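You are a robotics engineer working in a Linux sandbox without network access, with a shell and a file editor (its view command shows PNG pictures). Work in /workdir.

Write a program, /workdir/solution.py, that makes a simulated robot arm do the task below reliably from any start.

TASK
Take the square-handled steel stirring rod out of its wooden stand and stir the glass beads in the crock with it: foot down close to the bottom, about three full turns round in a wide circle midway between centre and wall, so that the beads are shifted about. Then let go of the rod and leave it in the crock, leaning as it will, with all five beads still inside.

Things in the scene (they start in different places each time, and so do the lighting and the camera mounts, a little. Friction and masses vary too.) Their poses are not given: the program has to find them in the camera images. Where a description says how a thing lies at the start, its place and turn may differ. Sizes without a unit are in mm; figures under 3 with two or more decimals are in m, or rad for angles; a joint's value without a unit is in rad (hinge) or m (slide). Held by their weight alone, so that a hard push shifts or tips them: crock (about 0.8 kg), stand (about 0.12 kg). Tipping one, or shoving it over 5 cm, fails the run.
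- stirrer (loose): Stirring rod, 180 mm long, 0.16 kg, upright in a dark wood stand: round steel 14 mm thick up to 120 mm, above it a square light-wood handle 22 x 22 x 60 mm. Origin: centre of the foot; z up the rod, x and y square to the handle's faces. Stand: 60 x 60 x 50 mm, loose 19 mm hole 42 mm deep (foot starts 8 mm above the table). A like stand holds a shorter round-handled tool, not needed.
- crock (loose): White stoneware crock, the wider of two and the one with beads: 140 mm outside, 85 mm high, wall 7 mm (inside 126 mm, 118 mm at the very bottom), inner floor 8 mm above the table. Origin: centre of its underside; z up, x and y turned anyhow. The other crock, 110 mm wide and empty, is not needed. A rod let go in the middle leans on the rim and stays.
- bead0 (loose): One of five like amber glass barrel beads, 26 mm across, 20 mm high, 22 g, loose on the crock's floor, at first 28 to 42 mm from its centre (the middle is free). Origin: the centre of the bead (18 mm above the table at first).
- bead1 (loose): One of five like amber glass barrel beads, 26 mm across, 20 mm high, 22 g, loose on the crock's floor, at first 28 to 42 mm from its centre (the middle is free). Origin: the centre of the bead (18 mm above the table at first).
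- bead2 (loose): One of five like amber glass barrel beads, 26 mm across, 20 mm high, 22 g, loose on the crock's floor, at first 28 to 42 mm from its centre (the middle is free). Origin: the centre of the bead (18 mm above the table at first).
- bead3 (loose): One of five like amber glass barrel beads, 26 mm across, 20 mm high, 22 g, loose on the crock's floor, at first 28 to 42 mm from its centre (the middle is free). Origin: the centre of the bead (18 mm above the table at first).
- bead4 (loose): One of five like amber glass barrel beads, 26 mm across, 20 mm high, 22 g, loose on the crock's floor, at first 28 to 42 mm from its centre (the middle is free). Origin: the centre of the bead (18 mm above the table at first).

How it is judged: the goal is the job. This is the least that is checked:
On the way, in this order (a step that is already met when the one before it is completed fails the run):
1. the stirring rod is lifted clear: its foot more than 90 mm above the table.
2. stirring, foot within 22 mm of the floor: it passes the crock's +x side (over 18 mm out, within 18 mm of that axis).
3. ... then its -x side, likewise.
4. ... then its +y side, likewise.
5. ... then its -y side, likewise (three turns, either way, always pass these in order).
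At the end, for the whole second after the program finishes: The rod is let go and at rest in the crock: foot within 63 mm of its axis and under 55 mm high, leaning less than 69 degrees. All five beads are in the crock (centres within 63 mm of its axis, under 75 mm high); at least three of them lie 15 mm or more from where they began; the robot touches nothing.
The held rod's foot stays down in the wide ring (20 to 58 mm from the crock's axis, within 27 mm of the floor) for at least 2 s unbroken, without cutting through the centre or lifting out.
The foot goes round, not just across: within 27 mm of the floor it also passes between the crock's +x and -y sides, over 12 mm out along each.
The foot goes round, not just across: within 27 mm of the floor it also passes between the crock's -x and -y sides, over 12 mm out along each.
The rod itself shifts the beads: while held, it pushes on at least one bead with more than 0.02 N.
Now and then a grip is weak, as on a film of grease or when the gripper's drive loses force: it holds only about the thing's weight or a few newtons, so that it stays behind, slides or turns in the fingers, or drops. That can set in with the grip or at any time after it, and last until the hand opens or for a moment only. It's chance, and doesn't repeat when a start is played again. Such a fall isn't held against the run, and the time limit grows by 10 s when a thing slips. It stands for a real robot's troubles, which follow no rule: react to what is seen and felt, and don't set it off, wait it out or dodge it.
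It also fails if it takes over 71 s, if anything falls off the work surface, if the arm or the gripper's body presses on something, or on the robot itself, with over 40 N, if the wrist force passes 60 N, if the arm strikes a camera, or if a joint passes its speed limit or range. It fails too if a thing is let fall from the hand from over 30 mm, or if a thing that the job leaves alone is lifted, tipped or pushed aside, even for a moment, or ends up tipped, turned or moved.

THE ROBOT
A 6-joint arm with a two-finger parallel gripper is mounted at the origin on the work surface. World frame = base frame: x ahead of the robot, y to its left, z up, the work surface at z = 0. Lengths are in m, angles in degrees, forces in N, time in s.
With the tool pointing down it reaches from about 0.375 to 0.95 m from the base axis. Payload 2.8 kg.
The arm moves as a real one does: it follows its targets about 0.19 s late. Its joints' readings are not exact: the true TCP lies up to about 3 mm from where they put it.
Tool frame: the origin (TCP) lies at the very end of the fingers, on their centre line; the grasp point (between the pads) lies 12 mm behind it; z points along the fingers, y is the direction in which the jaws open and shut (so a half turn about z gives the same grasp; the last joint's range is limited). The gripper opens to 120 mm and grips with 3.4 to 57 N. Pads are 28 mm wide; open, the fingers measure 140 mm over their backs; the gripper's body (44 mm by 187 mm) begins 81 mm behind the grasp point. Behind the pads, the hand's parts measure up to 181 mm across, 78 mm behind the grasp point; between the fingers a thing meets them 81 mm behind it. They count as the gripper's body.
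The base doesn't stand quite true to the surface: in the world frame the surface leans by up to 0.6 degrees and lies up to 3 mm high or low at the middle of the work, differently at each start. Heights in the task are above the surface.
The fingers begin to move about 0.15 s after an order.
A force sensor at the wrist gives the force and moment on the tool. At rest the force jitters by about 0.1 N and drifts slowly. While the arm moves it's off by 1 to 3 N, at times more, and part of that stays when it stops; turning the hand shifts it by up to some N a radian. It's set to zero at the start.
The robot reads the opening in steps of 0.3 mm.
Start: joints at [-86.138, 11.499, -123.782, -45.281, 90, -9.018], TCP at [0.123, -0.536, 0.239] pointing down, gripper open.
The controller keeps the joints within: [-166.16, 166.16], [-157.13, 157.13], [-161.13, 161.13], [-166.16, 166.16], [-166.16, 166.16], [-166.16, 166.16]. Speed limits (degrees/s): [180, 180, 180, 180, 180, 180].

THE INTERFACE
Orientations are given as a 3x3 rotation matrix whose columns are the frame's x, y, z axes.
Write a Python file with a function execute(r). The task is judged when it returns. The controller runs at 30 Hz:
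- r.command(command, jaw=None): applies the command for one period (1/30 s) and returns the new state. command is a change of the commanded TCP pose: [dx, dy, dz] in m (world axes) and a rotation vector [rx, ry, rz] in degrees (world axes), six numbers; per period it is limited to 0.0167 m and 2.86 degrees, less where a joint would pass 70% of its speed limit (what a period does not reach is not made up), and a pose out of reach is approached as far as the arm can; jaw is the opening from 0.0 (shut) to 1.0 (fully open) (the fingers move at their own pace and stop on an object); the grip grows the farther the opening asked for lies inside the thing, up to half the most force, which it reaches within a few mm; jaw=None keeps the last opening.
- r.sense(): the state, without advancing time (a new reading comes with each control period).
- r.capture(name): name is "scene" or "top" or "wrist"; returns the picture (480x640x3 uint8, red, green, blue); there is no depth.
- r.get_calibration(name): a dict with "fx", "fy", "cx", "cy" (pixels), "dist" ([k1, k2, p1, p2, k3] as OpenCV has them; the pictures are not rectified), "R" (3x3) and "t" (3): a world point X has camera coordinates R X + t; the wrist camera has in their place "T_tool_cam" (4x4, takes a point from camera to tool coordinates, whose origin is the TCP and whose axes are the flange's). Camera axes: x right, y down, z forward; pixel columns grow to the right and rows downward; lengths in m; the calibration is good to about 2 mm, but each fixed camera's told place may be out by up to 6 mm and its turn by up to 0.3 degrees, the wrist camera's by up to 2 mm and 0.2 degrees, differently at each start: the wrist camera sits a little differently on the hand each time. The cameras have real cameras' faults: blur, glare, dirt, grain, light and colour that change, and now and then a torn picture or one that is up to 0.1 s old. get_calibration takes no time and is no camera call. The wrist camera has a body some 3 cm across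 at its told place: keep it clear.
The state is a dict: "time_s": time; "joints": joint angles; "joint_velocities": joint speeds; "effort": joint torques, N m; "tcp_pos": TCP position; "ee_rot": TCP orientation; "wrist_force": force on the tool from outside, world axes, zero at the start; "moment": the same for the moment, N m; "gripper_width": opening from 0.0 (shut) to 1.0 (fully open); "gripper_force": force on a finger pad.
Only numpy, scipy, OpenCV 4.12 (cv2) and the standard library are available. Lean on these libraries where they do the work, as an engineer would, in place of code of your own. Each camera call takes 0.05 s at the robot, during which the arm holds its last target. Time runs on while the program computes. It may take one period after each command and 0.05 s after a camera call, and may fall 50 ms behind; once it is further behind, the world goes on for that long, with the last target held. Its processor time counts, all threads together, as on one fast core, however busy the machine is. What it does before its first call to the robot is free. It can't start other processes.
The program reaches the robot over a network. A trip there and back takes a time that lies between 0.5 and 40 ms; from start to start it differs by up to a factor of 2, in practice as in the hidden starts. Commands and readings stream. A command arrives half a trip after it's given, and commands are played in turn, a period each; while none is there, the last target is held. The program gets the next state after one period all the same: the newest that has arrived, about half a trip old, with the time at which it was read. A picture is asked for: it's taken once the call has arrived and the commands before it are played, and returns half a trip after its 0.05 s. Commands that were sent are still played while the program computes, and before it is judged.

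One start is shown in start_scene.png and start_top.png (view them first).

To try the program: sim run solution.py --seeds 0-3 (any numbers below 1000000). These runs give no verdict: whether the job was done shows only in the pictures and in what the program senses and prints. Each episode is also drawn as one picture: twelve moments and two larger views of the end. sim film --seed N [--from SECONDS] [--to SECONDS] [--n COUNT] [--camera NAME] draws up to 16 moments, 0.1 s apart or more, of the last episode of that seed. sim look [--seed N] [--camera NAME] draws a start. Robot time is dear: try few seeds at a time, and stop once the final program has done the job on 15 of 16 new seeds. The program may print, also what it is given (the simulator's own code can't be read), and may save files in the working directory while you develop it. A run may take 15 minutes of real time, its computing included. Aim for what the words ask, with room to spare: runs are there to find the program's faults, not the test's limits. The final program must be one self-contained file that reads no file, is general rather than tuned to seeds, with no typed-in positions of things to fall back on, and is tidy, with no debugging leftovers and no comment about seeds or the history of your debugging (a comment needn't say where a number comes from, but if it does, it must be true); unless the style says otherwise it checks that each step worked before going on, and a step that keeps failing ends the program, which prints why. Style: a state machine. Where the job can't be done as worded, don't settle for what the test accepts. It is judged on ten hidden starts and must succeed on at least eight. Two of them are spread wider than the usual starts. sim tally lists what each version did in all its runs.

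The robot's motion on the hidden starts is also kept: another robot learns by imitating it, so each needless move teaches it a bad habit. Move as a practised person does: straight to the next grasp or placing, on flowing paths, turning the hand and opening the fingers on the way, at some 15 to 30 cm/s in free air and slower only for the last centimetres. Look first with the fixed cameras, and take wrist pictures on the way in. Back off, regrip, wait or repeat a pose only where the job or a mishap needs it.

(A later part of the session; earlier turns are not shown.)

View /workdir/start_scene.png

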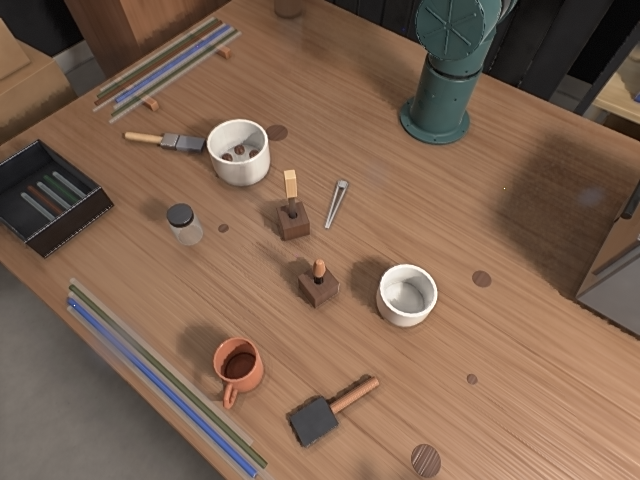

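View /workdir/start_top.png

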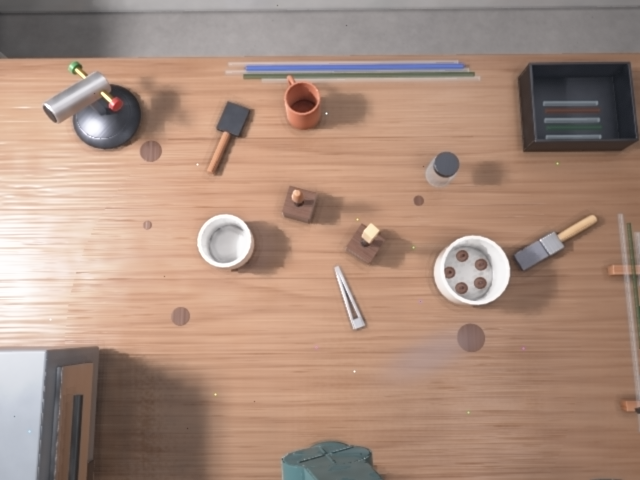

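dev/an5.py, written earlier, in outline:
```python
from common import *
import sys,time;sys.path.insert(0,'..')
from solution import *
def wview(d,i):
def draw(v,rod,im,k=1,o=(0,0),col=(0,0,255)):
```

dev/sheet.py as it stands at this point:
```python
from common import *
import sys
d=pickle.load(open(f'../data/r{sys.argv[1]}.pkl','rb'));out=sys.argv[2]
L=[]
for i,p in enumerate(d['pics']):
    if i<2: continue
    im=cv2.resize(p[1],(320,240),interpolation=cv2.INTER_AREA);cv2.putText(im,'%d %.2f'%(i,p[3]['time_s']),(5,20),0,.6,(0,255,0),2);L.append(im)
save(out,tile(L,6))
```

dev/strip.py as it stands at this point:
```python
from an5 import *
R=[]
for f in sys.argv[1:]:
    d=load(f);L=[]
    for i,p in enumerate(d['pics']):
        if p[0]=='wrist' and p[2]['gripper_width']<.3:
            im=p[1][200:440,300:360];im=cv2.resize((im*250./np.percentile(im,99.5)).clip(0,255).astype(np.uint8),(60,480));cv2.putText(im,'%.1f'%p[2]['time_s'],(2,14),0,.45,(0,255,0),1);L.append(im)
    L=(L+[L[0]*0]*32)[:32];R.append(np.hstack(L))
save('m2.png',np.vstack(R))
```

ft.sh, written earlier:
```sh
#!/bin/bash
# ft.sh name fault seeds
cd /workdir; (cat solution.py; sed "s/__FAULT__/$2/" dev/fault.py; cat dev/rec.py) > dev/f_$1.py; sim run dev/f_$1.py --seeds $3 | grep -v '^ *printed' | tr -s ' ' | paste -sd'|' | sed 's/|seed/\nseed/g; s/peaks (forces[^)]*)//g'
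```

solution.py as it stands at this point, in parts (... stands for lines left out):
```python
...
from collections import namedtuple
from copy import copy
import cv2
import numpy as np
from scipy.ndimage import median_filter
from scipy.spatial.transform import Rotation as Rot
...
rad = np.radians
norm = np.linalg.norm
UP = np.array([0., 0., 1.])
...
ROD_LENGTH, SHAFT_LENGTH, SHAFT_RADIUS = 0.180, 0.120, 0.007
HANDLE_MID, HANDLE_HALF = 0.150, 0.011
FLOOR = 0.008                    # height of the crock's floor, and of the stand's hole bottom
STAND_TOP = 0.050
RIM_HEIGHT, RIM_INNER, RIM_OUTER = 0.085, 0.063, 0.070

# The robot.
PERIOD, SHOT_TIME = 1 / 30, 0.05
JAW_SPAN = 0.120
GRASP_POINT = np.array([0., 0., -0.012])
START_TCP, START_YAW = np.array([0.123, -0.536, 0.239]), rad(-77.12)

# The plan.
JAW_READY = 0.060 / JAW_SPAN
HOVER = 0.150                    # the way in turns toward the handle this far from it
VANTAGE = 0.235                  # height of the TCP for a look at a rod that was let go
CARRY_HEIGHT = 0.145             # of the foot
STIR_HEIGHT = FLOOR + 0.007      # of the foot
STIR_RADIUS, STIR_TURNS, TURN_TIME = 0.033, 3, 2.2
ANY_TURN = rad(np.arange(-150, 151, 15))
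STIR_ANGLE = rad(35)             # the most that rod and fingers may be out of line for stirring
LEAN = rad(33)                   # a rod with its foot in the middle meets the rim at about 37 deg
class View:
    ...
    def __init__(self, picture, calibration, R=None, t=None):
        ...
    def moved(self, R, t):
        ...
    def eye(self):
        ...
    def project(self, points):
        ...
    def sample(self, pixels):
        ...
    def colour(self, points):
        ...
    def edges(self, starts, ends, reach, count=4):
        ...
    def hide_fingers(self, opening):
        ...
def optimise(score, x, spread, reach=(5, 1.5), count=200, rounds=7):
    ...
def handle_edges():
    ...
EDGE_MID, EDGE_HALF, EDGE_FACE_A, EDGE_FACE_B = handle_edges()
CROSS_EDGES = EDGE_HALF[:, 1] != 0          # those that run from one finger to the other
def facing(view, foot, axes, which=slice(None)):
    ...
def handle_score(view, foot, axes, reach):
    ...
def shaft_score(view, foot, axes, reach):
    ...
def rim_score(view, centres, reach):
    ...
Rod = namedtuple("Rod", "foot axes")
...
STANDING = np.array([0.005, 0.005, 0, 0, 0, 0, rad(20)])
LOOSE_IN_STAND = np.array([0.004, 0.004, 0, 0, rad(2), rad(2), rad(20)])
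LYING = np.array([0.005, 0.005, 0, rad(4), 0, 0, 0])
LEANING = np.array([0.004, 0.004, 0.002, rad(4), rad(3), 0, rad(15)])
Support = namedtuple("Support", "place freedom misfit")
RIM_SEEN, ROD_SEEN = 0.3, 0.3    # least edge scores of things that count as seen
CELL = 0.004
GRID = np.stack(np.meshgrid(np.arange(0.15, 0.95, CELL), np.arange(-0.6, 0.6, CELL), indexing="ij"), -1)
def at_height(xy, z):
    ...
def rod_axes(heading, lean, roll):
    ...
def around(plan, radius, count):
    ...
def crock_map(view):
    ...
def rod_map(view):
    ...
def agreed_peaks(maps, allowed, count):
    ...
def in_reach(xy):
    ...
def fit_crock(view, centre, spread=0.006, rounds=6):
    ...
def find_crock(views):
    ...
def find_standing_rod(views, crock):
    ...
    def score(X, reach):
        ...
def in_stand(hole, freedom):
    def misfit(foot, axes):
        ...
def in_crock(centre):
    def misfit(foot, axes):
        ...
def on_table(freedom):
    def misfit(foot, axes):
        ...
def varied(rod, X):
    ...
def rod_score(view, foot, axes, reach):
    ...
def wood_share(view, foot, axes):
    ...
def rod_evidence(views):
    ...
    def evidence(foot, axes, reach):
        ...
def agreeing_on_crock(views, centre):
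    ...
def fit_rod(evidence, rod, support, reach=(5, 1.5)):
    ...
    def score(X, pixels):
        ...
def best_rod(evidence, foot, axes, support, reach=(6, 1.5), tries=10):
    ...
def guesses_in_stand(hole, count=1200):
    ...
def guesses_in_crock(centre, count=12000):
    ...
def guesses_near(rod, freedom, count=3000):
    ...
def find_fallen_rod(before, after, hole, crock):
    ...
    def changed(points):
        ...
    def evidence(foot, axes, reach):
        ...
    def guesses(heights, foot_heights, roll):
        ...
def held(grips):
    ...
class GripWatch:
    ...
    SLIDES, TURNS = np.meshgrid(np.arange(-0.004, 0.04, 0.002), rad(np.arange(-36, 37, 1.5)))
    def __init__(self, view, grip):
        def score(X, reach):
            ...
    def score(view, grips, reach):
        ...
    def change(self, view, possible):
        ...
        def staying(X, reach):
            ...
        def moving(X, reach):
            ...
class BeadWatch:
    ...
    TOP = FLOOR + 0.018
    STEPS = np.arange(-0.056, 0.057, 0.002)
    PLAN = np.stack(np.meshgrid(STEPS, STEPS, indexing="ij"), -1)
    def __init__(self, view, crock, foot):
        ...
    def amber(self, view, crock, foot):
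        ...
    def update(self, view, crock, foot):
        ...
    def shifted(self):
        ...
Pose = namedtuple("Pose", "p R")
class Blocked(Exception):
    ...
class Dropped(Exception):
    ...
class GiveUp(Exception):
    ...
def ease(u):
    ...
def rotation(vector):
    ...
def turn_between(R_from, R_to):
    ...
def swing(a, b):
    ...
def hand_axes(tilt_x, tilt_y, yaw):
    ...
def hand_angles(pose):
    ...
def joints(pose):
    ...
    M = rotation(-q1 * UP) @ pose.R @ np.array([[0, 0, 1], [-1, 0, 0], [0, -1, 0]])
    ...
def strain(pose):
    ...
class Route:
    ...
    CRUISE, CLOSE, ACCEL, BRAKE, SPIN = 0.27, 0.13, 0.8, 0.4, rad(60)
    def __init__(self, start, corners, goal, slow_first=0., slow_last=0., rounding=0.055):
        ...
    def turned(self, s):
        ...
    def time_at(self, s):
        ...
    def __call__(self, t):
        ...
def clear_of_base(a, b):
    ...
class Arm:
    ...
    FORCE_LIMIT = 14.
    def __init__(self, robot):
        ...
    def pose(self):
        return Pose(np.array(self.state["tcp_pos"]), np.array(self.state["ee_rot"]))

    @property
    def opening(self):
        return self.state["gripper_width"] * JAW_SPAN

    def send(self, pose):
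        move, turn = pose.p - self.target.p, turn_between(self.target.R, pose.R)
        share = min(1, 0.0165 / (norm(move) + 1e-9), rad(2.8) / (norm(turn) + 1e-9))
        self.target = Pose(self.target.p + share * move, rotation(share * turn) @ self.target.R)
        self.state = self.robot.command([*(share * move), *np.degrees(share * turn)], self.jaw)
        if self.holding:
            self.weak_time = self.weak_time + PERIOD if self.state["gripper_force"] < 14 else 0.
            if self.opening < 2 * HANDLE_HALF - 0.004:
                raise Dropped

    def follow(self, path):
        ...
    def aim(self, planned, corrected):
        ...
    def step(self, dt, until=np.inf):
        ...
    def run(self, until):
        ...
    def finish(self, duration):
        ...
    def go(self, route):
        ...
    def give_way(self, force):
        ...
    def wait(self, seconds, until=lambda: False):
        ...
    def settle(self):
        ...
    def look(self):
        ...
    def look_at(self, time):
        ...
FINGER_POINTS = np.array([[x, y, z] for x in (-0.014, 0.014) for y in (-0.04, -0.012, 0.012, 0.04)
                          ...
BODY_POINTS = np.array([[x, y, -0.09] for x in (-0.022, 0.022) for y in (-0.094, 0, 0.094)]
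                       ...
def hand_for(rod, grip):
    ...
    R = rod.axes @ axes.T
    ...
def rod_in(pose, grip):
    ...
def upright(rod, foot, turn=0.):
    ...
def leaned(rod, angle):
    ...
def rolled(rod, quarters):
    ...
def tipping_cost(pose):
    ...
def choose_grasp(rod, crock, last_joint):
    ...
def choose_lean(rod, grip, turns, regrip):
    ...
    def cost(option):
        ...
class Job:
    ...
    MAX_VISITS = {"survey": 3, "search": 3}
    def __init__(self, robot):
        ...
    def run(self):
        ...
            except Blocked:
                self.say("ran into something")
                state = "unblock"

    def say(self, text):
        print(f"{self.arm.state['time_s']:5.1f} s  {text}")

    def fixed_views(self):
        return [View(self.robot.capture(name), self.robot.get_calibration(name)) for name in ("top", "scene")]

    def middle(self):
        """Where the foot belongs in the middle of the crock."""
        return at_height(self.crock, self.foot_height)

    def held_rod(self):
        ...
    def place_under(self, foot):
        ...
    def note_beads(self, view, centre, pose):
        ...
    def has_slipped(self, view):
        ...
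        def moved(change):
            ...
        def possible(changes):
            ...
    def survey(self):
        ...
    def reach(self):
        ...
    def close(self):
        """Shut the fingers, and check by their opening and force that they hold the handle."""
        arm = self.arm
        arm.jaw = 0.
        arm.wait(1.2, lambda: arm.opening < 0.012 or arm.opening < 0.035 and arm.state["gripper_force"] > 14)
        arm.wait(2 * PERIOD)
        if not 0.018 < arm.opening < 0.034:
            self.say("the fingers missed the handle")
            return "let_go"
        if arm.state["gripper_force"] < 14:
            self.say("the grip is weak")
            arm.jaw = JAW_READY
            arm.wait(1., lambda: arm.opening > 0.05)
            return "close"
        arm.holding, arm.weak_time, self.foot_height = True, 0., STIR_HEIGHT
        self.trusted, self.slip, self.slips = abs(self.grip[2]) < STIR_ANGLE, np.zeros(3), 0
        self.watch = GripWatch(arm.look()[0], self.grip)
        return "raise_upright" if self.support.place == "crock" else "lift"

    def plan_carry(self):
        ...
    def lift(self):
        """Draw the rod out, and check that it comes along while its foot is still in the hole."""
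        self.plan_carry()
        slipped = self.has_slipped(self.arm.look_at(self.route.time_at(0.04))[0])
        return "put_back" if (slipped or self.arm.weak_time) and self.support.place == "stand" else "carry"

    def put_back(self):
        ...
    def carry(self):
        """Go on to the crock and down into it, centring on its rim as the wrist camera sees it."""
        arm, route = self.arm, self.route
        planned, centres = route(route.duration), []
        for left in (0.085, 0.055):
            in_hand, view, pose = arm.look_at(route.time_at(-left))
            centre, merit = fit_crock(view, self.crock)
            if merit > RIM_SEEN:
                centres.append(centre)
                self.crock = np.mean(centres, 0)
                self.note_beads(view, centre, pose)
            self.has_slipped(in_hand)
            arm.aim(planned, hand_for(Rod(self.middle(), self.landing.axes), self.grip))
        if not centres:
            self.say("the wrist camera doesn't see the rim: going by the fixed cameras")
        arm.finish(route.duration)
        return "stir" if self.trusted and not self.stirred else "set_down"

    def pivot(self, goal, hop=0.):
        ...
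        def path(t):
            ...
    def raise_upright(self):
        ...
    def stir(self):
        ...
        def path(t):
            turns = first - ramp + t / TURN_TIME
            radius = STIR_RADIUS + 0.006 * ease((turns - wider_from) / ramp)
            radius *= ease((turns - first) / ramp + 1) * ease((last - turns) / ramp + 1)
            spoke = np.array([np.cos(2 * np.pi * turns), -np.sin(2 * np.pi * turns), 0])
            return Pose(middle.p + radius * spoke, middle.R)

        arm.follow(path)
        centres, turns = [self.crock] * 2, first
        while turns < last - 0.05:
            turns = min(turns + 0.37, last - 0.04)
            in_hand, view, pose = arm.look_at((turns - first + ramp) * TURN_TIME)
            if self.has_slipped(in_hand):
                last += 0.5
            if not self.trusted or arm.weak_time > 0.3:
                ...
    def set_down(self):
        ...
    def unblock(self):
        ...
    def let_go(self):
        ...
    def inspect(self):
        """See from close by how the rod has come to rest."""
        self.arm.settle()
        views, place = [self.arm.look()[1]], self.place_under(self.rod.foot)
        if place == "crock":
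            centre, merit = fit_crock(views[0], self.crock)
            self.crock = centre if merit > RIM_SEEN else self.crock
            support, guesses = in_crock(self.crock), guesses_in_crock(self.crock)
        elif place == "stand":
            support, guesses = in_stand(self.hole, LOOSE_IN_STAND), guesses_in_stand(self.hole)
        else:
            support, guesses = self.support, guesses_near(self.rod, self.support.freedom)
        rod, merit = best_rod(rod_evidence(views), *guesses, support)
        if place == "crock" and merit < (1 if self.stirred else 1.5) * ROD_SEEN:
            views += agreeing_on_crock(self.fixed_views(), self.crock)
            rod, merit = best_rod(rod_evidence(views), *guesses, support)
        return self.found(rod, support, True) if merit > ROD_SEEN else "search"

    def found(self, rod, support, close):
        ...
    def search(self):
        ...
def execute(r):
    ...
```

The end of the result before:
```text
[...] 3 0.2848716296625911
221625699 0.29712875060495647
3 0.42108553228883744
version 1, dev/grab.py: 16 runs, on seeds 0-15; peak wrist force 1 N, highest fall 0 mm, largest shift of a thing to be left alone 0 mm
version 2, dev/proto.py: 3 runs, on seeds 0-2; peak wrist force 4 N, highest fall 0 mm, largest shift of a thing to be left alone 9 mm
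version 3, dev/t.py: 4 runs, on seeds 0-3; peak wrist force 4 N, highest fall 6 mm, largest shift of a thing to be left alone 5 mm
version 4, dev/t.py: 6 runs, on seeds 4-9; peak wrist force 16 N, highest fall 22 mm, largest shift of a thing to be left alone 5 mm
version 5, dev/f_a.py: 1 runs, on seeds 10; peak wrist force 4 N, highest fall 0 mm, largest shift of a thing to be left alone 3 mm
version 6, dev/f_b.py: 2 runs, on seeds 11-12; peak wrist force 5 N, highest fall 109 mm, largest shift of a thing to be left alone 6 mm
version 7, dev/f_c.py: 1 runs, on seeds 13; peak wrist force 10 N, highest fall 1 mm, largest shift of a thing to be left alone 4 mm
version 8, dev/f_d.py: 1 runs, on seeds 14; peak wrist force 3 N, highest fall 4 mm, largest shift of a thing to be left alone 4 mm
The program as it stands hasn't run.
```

```bash
cd /workdir; python3 - <<'E'
s=open('solution.py').read()
def rep(a,b):
    global s
    assert s.count(a)==1,(s.count(a),a)
    s=s.replace(a,b)
rep('''        if place == "crock" and merit < (1 if self.stirred else 1.5) * ROD_SEEN:
            views += agreeing_on_crock(self.fixed_views(), self.crock)
            rod, merit = best_rod(rod_evidence(views), *guesses, support)
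        return self.found(rod, support, True) if merit > ROD_SEEN else "search"
''','''        needed = ROD_SEEN if self.stirred else 1.2 * ROD_SEEN
        if place == "crock" and merit < 1.2 * needed:
            views += agreeing_on_crock([self.fixed_view("scene")], self.crock)
            rod, merit = best_rod(rod_evidence(views), *guesses, support)
        return self.found(rod, support, True) if merit > needed else "search"
''')
rep('''    def fixed_views(self):
        return [View(self.robot.capture(name), self.robot.get_calibration(name)) for name in ("top", "scene")]
''','''    def fixed_view(self, name):
        return View(self.robot.capture(name), self.robot.get_calibration(name))

    def fixed_views(self):
        return [self.fixed_view("top"), self.fixed_view("scene")]
''')
rep('''        return "stir" if self.trusted and not self.stirred else "set_down"''','''        return "stir" if self.trusted and not (self.stirred or arm.weak) else "set_down"''')
rep("if not self.trusted or arm.weak_time > 0.3:","if not self.trusted or arm.weak:")
rep("(slipped or self.arm.weak_time)","(slipped or self.arm.weak)")
rep('''    def send(self, pose):''','''    @property
    def weak(self):
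        return self.weak_time > 0.2

    def send(self, pose):''')
s=s.replace('"gripper_force"] < 14','"gripper_force"] < FIRM_GRIP').replace('"gripper_force"] > 14','"gripper_force"] > FIRM_GRIP')
rep("JAW_SPAN = 0.120\n","JAW_SPAN = 0.120\nFIRM_GRIP = 14.                  # N; half of what the shut fingers usually give\n")
open('solution.py','w').write(s)
E
cd dev; python3 -c "
from an5 import *
d=load('220479827')
print([(round(s['time_s'],2),round(s['gripper_force'],1),round(s['gripper_width']*120,1),round(s['wrist_force'][2])) for c,j,s in d['log'] if j==0 and 0<s['gripper_force']<27])"; cd ..
dev/ft.sh a "('grease',0.0,1.0,26)" 15; dev/ft.sh b "('grease',1.6,0.4,28)" 12; dev/ft.sh c "('grease',5,0.5,28)" 13;  dev/ft.sh d "('grease',4,99,21.85)" 16; dev/ft.sh e "('grease',1.1,0.4,28)" 17-18
```

```text
[(7.6, 19.7, 21.9, -2), (7.63, 15.1, 21.9, -2)]
seed 15: ran (22.87 s, 0.36 s of it while the program computed)| : {'wrist_N': 18.77, 'joint_speed': 0.34}| 0.0 s survey| 0.0 s reach| 4.1 s close| 4.6 s lift| 5.0 s the rod has slid 22 mm and turned -1 deg| 5.0 s put_back| 5.4 s let_go| 6.4 s inspect| 6.7 s the rod rests in the stand| 6.7 s reach| 7.8 s close| 8.3 s lift| 8.7 s carry| 11.6 s stir| 17.2 s the rod has slid -6 mm and turned 11 deg| 18.9 s the rod has slid -6 mm and turned 5 deg| 18.9 s set_down| 19.4 s ran into something| 19.4 s unblock| 19.5 s the rod has slid -6 mm and turned 4 deg| 19.5 s raise_upright| 19.5 s set_down| 19.8 s ran into something| 19.8 s unblock| 20.1 s ran into something| 20.1 s unblock| 20.4 s ran into something| 20.4 s unblock| 20.7 s ran into something| 20.7 s unblock| 21.0 s ran into something| 21.0 s unblock| 21.3 s ran into something| 21.3 s unblock| 21.6 s ran into something| 21.6 s stopped: step 'unblock' keeps failing| /workdir/data/r221856657.pkl
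seed 15 drawn, picture: /workdir/pics/film_35_15.png|1 run
seed 12: ran (36.83 s, 2.17 s of it while the program computed)| : {'wrist_N': 7.37, 'joint_speed': 0.47}| 0.0 s survey| 0.0 s reach| 4.6 s close| 5.0 s lift| 5.4 s carry| 7.1 s the rod has left the fingers| 7.1 s let_go| 7.1 s search| 9.8 s the rod rests on the table| 9.8 s reach| 14.6 s close| 15.0 s lift| 15.5 s carry| 17.7 s the rod has slid 0 mm and turned -8 deg| 17.7 s the wrist camera doesn't see the rim: going by the fixed cameras| 18.3 s set_down| 18.8 s let_go| 20.3 s inspect| 20.7 s the rod rests in the crock| 20.7 s reach| 22.5 s close| 23.0 s raise_upright| 24.6 s stir| 32.6 s 5 beads were seen to leave their places| 32.6 s set_down| 33.6 s let_go| 35.0 s inspect| 35.3 s the rod rests in the crock| 35.3 s done: the beads are stirred and the rod rests in the crock| /workdir/data/r221929242.pkl
seed 12 drawn, picture: /workdir/pics/film_36_12.png|1 run
seed 13: ran (35.01 s, 1.28 s of it while the program computed)| : {'wrist_N': 5.55, 'joint_speed': 0.48}| 0.0 s survey| 0.0 s reach| 4.5 s close| 5.0 s lift| 5.4 s carry| 8.5 s stir| 10.6 s the rod has left the fingers| 10.6 s let_go| 11.8 s inspect| 12.1 s the rod rests in the crock| 12.1 s reach| 14.3 s close| 14.8 s raise_upright| 14.8 s set_down| 17.3 s let_go| 19.3 s inspect| 19.6 s the rod rests in the crock| 19.6 s reach| 21.4 s close| 21.9 s raise_upright| 23.5 s stir| 30.8 s 4 beads were seen to leave their places| 30.8 s set_down| 31.9 s let_go| 33.2 s inspect| 33.5 s the rod rests in the crock| 33.5 s done: the beads are stirred and the rod rests in the crock| /workdir/data/r221992888.pkl
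seed 13 drawn, picture: /workdir/pics/film_37_13.png|1 run
seed 16: ran (19.88 s, 0.38 s of it while the program computed)| : {'wrist_N': 3.73, 'joint_speed': 0.5}| 0.0 s survey| 0.0 s reach| 4.4 s close| 4.8 s lift| 5.2 s carry| 7.7 s stir| 15.6 s 5 beads were seen to leave their places| 15.6 s set_down| 16.7 s let_go| 18.0 s inspect| 18.4 s the rod rests in the crock| 18.4 s done: the beads are stirred and the rod rests in the crock| /workdir/data/r222036610.pkl
seed 16 drawn, picture: /workdir/pics/film_38_16.png|1 run
seed 17: ran (30.63 s, 2.83 s of it while the program computed)| : {'wrist_N': 3.41, 'joint_speed': 0.41}| 0.0 s survey| 0.0 s reach| 4.7 s close| 5.1 s lift| 5.5 s carry| 6.7 s the rod has left the fingers| 6.7 s let_go| 7.4 s inspect| 7.5 s the rod rests in the crock| 7.5 s reach| 9.0 s close| 9.4 s the fingers missed the handle| 9.4 s let_go| 10.7 s inspect| 10.9 s the rod rests in the crock| 10.9 s reach| 13.1 s close| 13.5 s the fingers missed the handle| 13.5 s let_go| 14.8 s inspect| 15.1 s the rod rests in the crock| 15.1 s reach| 16.4 s close| 16.9 s the fingers missed the handle| 16.9 s let_go| 18.2 s inspect| 18.4 s the rod rests in the crock| 18.4 s reach| 19.7 s close| 20.2 s the fingers missed the handle| 20.2 s let_go| 21.5 s inspect| 21.7 s the rod rests in the crock| 21.7 s reach| 23.3 s close| 23.8 s the fingers missed the handle| 23.8 s let_go| 25.0 s inspect| 25.2 s the rod rests in the crock| 25.2 s reach| 27.1 s close| 27.6 s the fingers missed the handle| 27.6 s let_go| 28.9 s inspect| 29.1 s the rod rests in the crock| 29.1 s stopped: step 'reach' keeps failing| /workdir/data/r222088330.pkl
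seed 18: ran (24.2 s, 1.16 s of it while the program computed)| : {'wrist_N': 4.45, 'joint_speed': 0.27}| 0.0 s survey| 0.0 s reach| 3.8 s close| 4.3 s lift| 4.7 s carry| 5.9 s the rod has left the fingers| 5.9 s let_go| 6.7 s inspect| 6.9 s the rod rests in the crock| 6.9 s reach| 10.0 s close| 10.4 s raise_upright| 12.1 s stir| 20.1 s 2 beads were seen to leave their places| 20.1 s set_down| 21.1 s let_go| 22.3 s inspect| 22.7 s the rod rests in the crock| 22.7 s done: the beads are stirred and the rod rests in the crock| /workdir/data/r222088273.pkl
seed 17 drawn, picture: /workdir/pics/film_40_17.png
seed 18 drawn, picture: /workdir/pics/film_40_18.png|2 run
```

```bash
cd /workdir/dev; python3 sheet.py 221856657 m1.png; python3 strip.py 221856657; python3 sheet.py 222088330 m3.png; python3 sheet.py 222088273 m4.png; python3 -c "
from an5 import *
d=load('221856657')
for c,j,s in d['log'][::3]:
    if 15.3<s['time_s']<21: print(round(s['time_s'],2),s['tcp_pos'],s['wrist_force'].round(1),round(s['gripper_width']*120,1),round(s['gripper_force'],1))"
```

View /workdir/m1.png

View /workdir/m2.png

View /workdir/m3.png

View /workdir/m4.png

```text
15.37 [0.469  0.2263 0.1527] [-0.1 -0.2 -0.6] 21.3 28.3
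15.47 [0.4618 0.2332 0.1527] [-0.9 -0.5  0.1] 21.3 28.3
15.62 [0.4544 0.246  0.1528] [-0.5  1.8 -1.1] 21.3 28.3
15.72 [0.4517 0.254  0.1536] [-0.5 -0.9 -2. ] 21.3 28.3
15.82 [0.4555 0.2644 0.156 ] [0.1 1.8 0. ] 21.3 28.3
15.92 [0.4585 0.2721 0.1541] [-0.3 -1.5 -0.6] 21.3 28.3
16.02 [0.4648 0.279  0.1536] [-1.  -2.4 -0.4] 21.3 28.3
16.12 [0.4721 0.2841 0.1529] [-0.4  0.5 -1.7] 21.3 28.3
16.22 [0.4803 0.2871 0.1524] [-0.5  0.7 -2. ] 21.3 28.4
16.32 [0.488  0.2883 0.1519] [-0.  -0.  -1.9] 21.3 28.4
16.48 [0.5021 0.2836 0.1526] [ 1.2  0.9 -1.4] 21.3 28.3
16.57 [0.5087 0.277  0.1524] [-0.1  0.3 -1.7] 21.3 28.3
16.68 [0.5137 0.2687 0.1522] [-1.  -0.  -0.5] 21.3 28.3
16.77 [0.5183 0.2602 0.1524] [-0.9  0.5 -1.1] 21.3 28.3
16.88 [0.5174 0.2504 0.1498] [ 0.2 -0.3 -1.4] 21.3 28.3
16.98 [0.5141 0.2417 0.15  ] [-0.3 -1.3  1. ] 21.3 28.3
17.07 [0.5088 0.234  0.1508] [ 0.3 -0.2 -0.9] 21.3 28.3
17.27 [0.4935 0.225  0.152 ] [-3.   0.7 -2.1] 21.3 28.3
17.38 [0.4918 0.2219 0.154 ] [ 0.3 -1.   0. ] 21.3 28.3
17.48 [0.4863 0.2214 0.1551] [ 0.3 -0.9 -1.3] 21.3 28.3
17.57 [0.477  0.2233 0.152 ] [-0.1 -1.2 -2.6] 21.3 28.3
17.68 [0.47   0.2282 0.1514] [-1.8  1.1 -0.8] 21.3 28.3
17.77 [0.4646 0.235  0.1513] [-0.3 -0.4 -1.6] 21.3 28.3
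17.88 [0.4601 0.2438 0.1499] [-1.2  0.8 -0.9] 21.3 28.3
17.98 [0.4555 0.2517 0.1474] [-2.1 -1.4  1.7] 21.3 28.3
18.12 [0.4599 0.2668 0.1479] [-0.9 -1.5  0.2] 21.3 28.3
18.23 [0.4649 0.2747 0.1477] [-0.4 -1.   0.2] 21.3 28.3
18.32 [0.4721 0.2809 0.1476] [-1.9 -0.8  2.3] 21.3 28.3
18.43 [0.4803 0.2849 0.1475] [-0.  -1.7  2.3] 21.3 28.4
18.52 [0.488  0.2882 0.1476] [-1.5 -0.8  4.7] 21.3 28.5
18.62 [0.4968 0.2877 0.1476] [-1.8  1.6  4.6] 21.3 28.3
18.73 [0.5054 0.2831 0.1476] [-0.3  1.5  4.4] 21.3 28.3
18.93 [0.5182 0.2686 0.1479] [-3.8  1.3 11.2] 21.3 28.3
19.03 [0.5202 0.2661 0.1484] [-3.7  2.6 12.5] 21.3 28.2
19.13 [0.5209 0.2653 0.1485] [-4.   3.2 13.4] 21.3 28.2
19.23 [0.5212 0.2657 0.1486] [-4.3  2.1 13.7] 21.3 28.3
19.33 [0.5215 0.2661 0.1485] [-4.3  2.1 14.4] 21.3 28.3
19.53 [0.5216 0.2665 0.1485] [-4.2  1.8 15.2] 21.3 28.3
19.63 [0.5218 0.2668 0.1485] [-4.5  1.3 15.9] 21.3 28.3
19.73 [0.5222 0.2672 0.1485] [-4.9  0.9 16.2] 21.3 28.4
19.83 [0.5223 0.2673 0.1484] [-5.   0.6 16.7] 21.3 28.4
19.93 [0.5223 0.2675 0.1484] [-4.7  0.5 15.8] 21.3 28.4
20.03 [0.5227 0.2677 0.1485] [-4.6  0.1 15.9] 21.3 28.4
20.13 [0.5228 0.2678 0.1485] [-4.7  0.3 16.1] 21.3 28.4
20.23 [0.5231 0.268  0.1484] [-4.7 -0.  16.9] 21.3 28.5
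20.33 [0.5234 0.2681 0.1485] [-5.   0.2 17.3] 21.6 28.5
20.43 [0.5236 0.2682 0.1485] [-5.1 -0.  17.3] 21.6 28.5
20.53 [0.5236 0.2683 0.1485] [-4.8 -0.1 16.5] 21.6 28.5
20.63 [0.5239 0.2684 0.1485] [-4.7 -0.5 16.8] 21.6 28.6
20.73 [0.5241 0.2685 0.1485] [-5.  -0.3 16.7] 21.6 28.6
20.83 [0.5243 0.2686 0.1485] [-4.8 -0.3 17.7] 21.6 28.6
20.93 [0.5246 0.2687 0.1485] [-5.1 -0.5 17.8] 21.6 28.6
```

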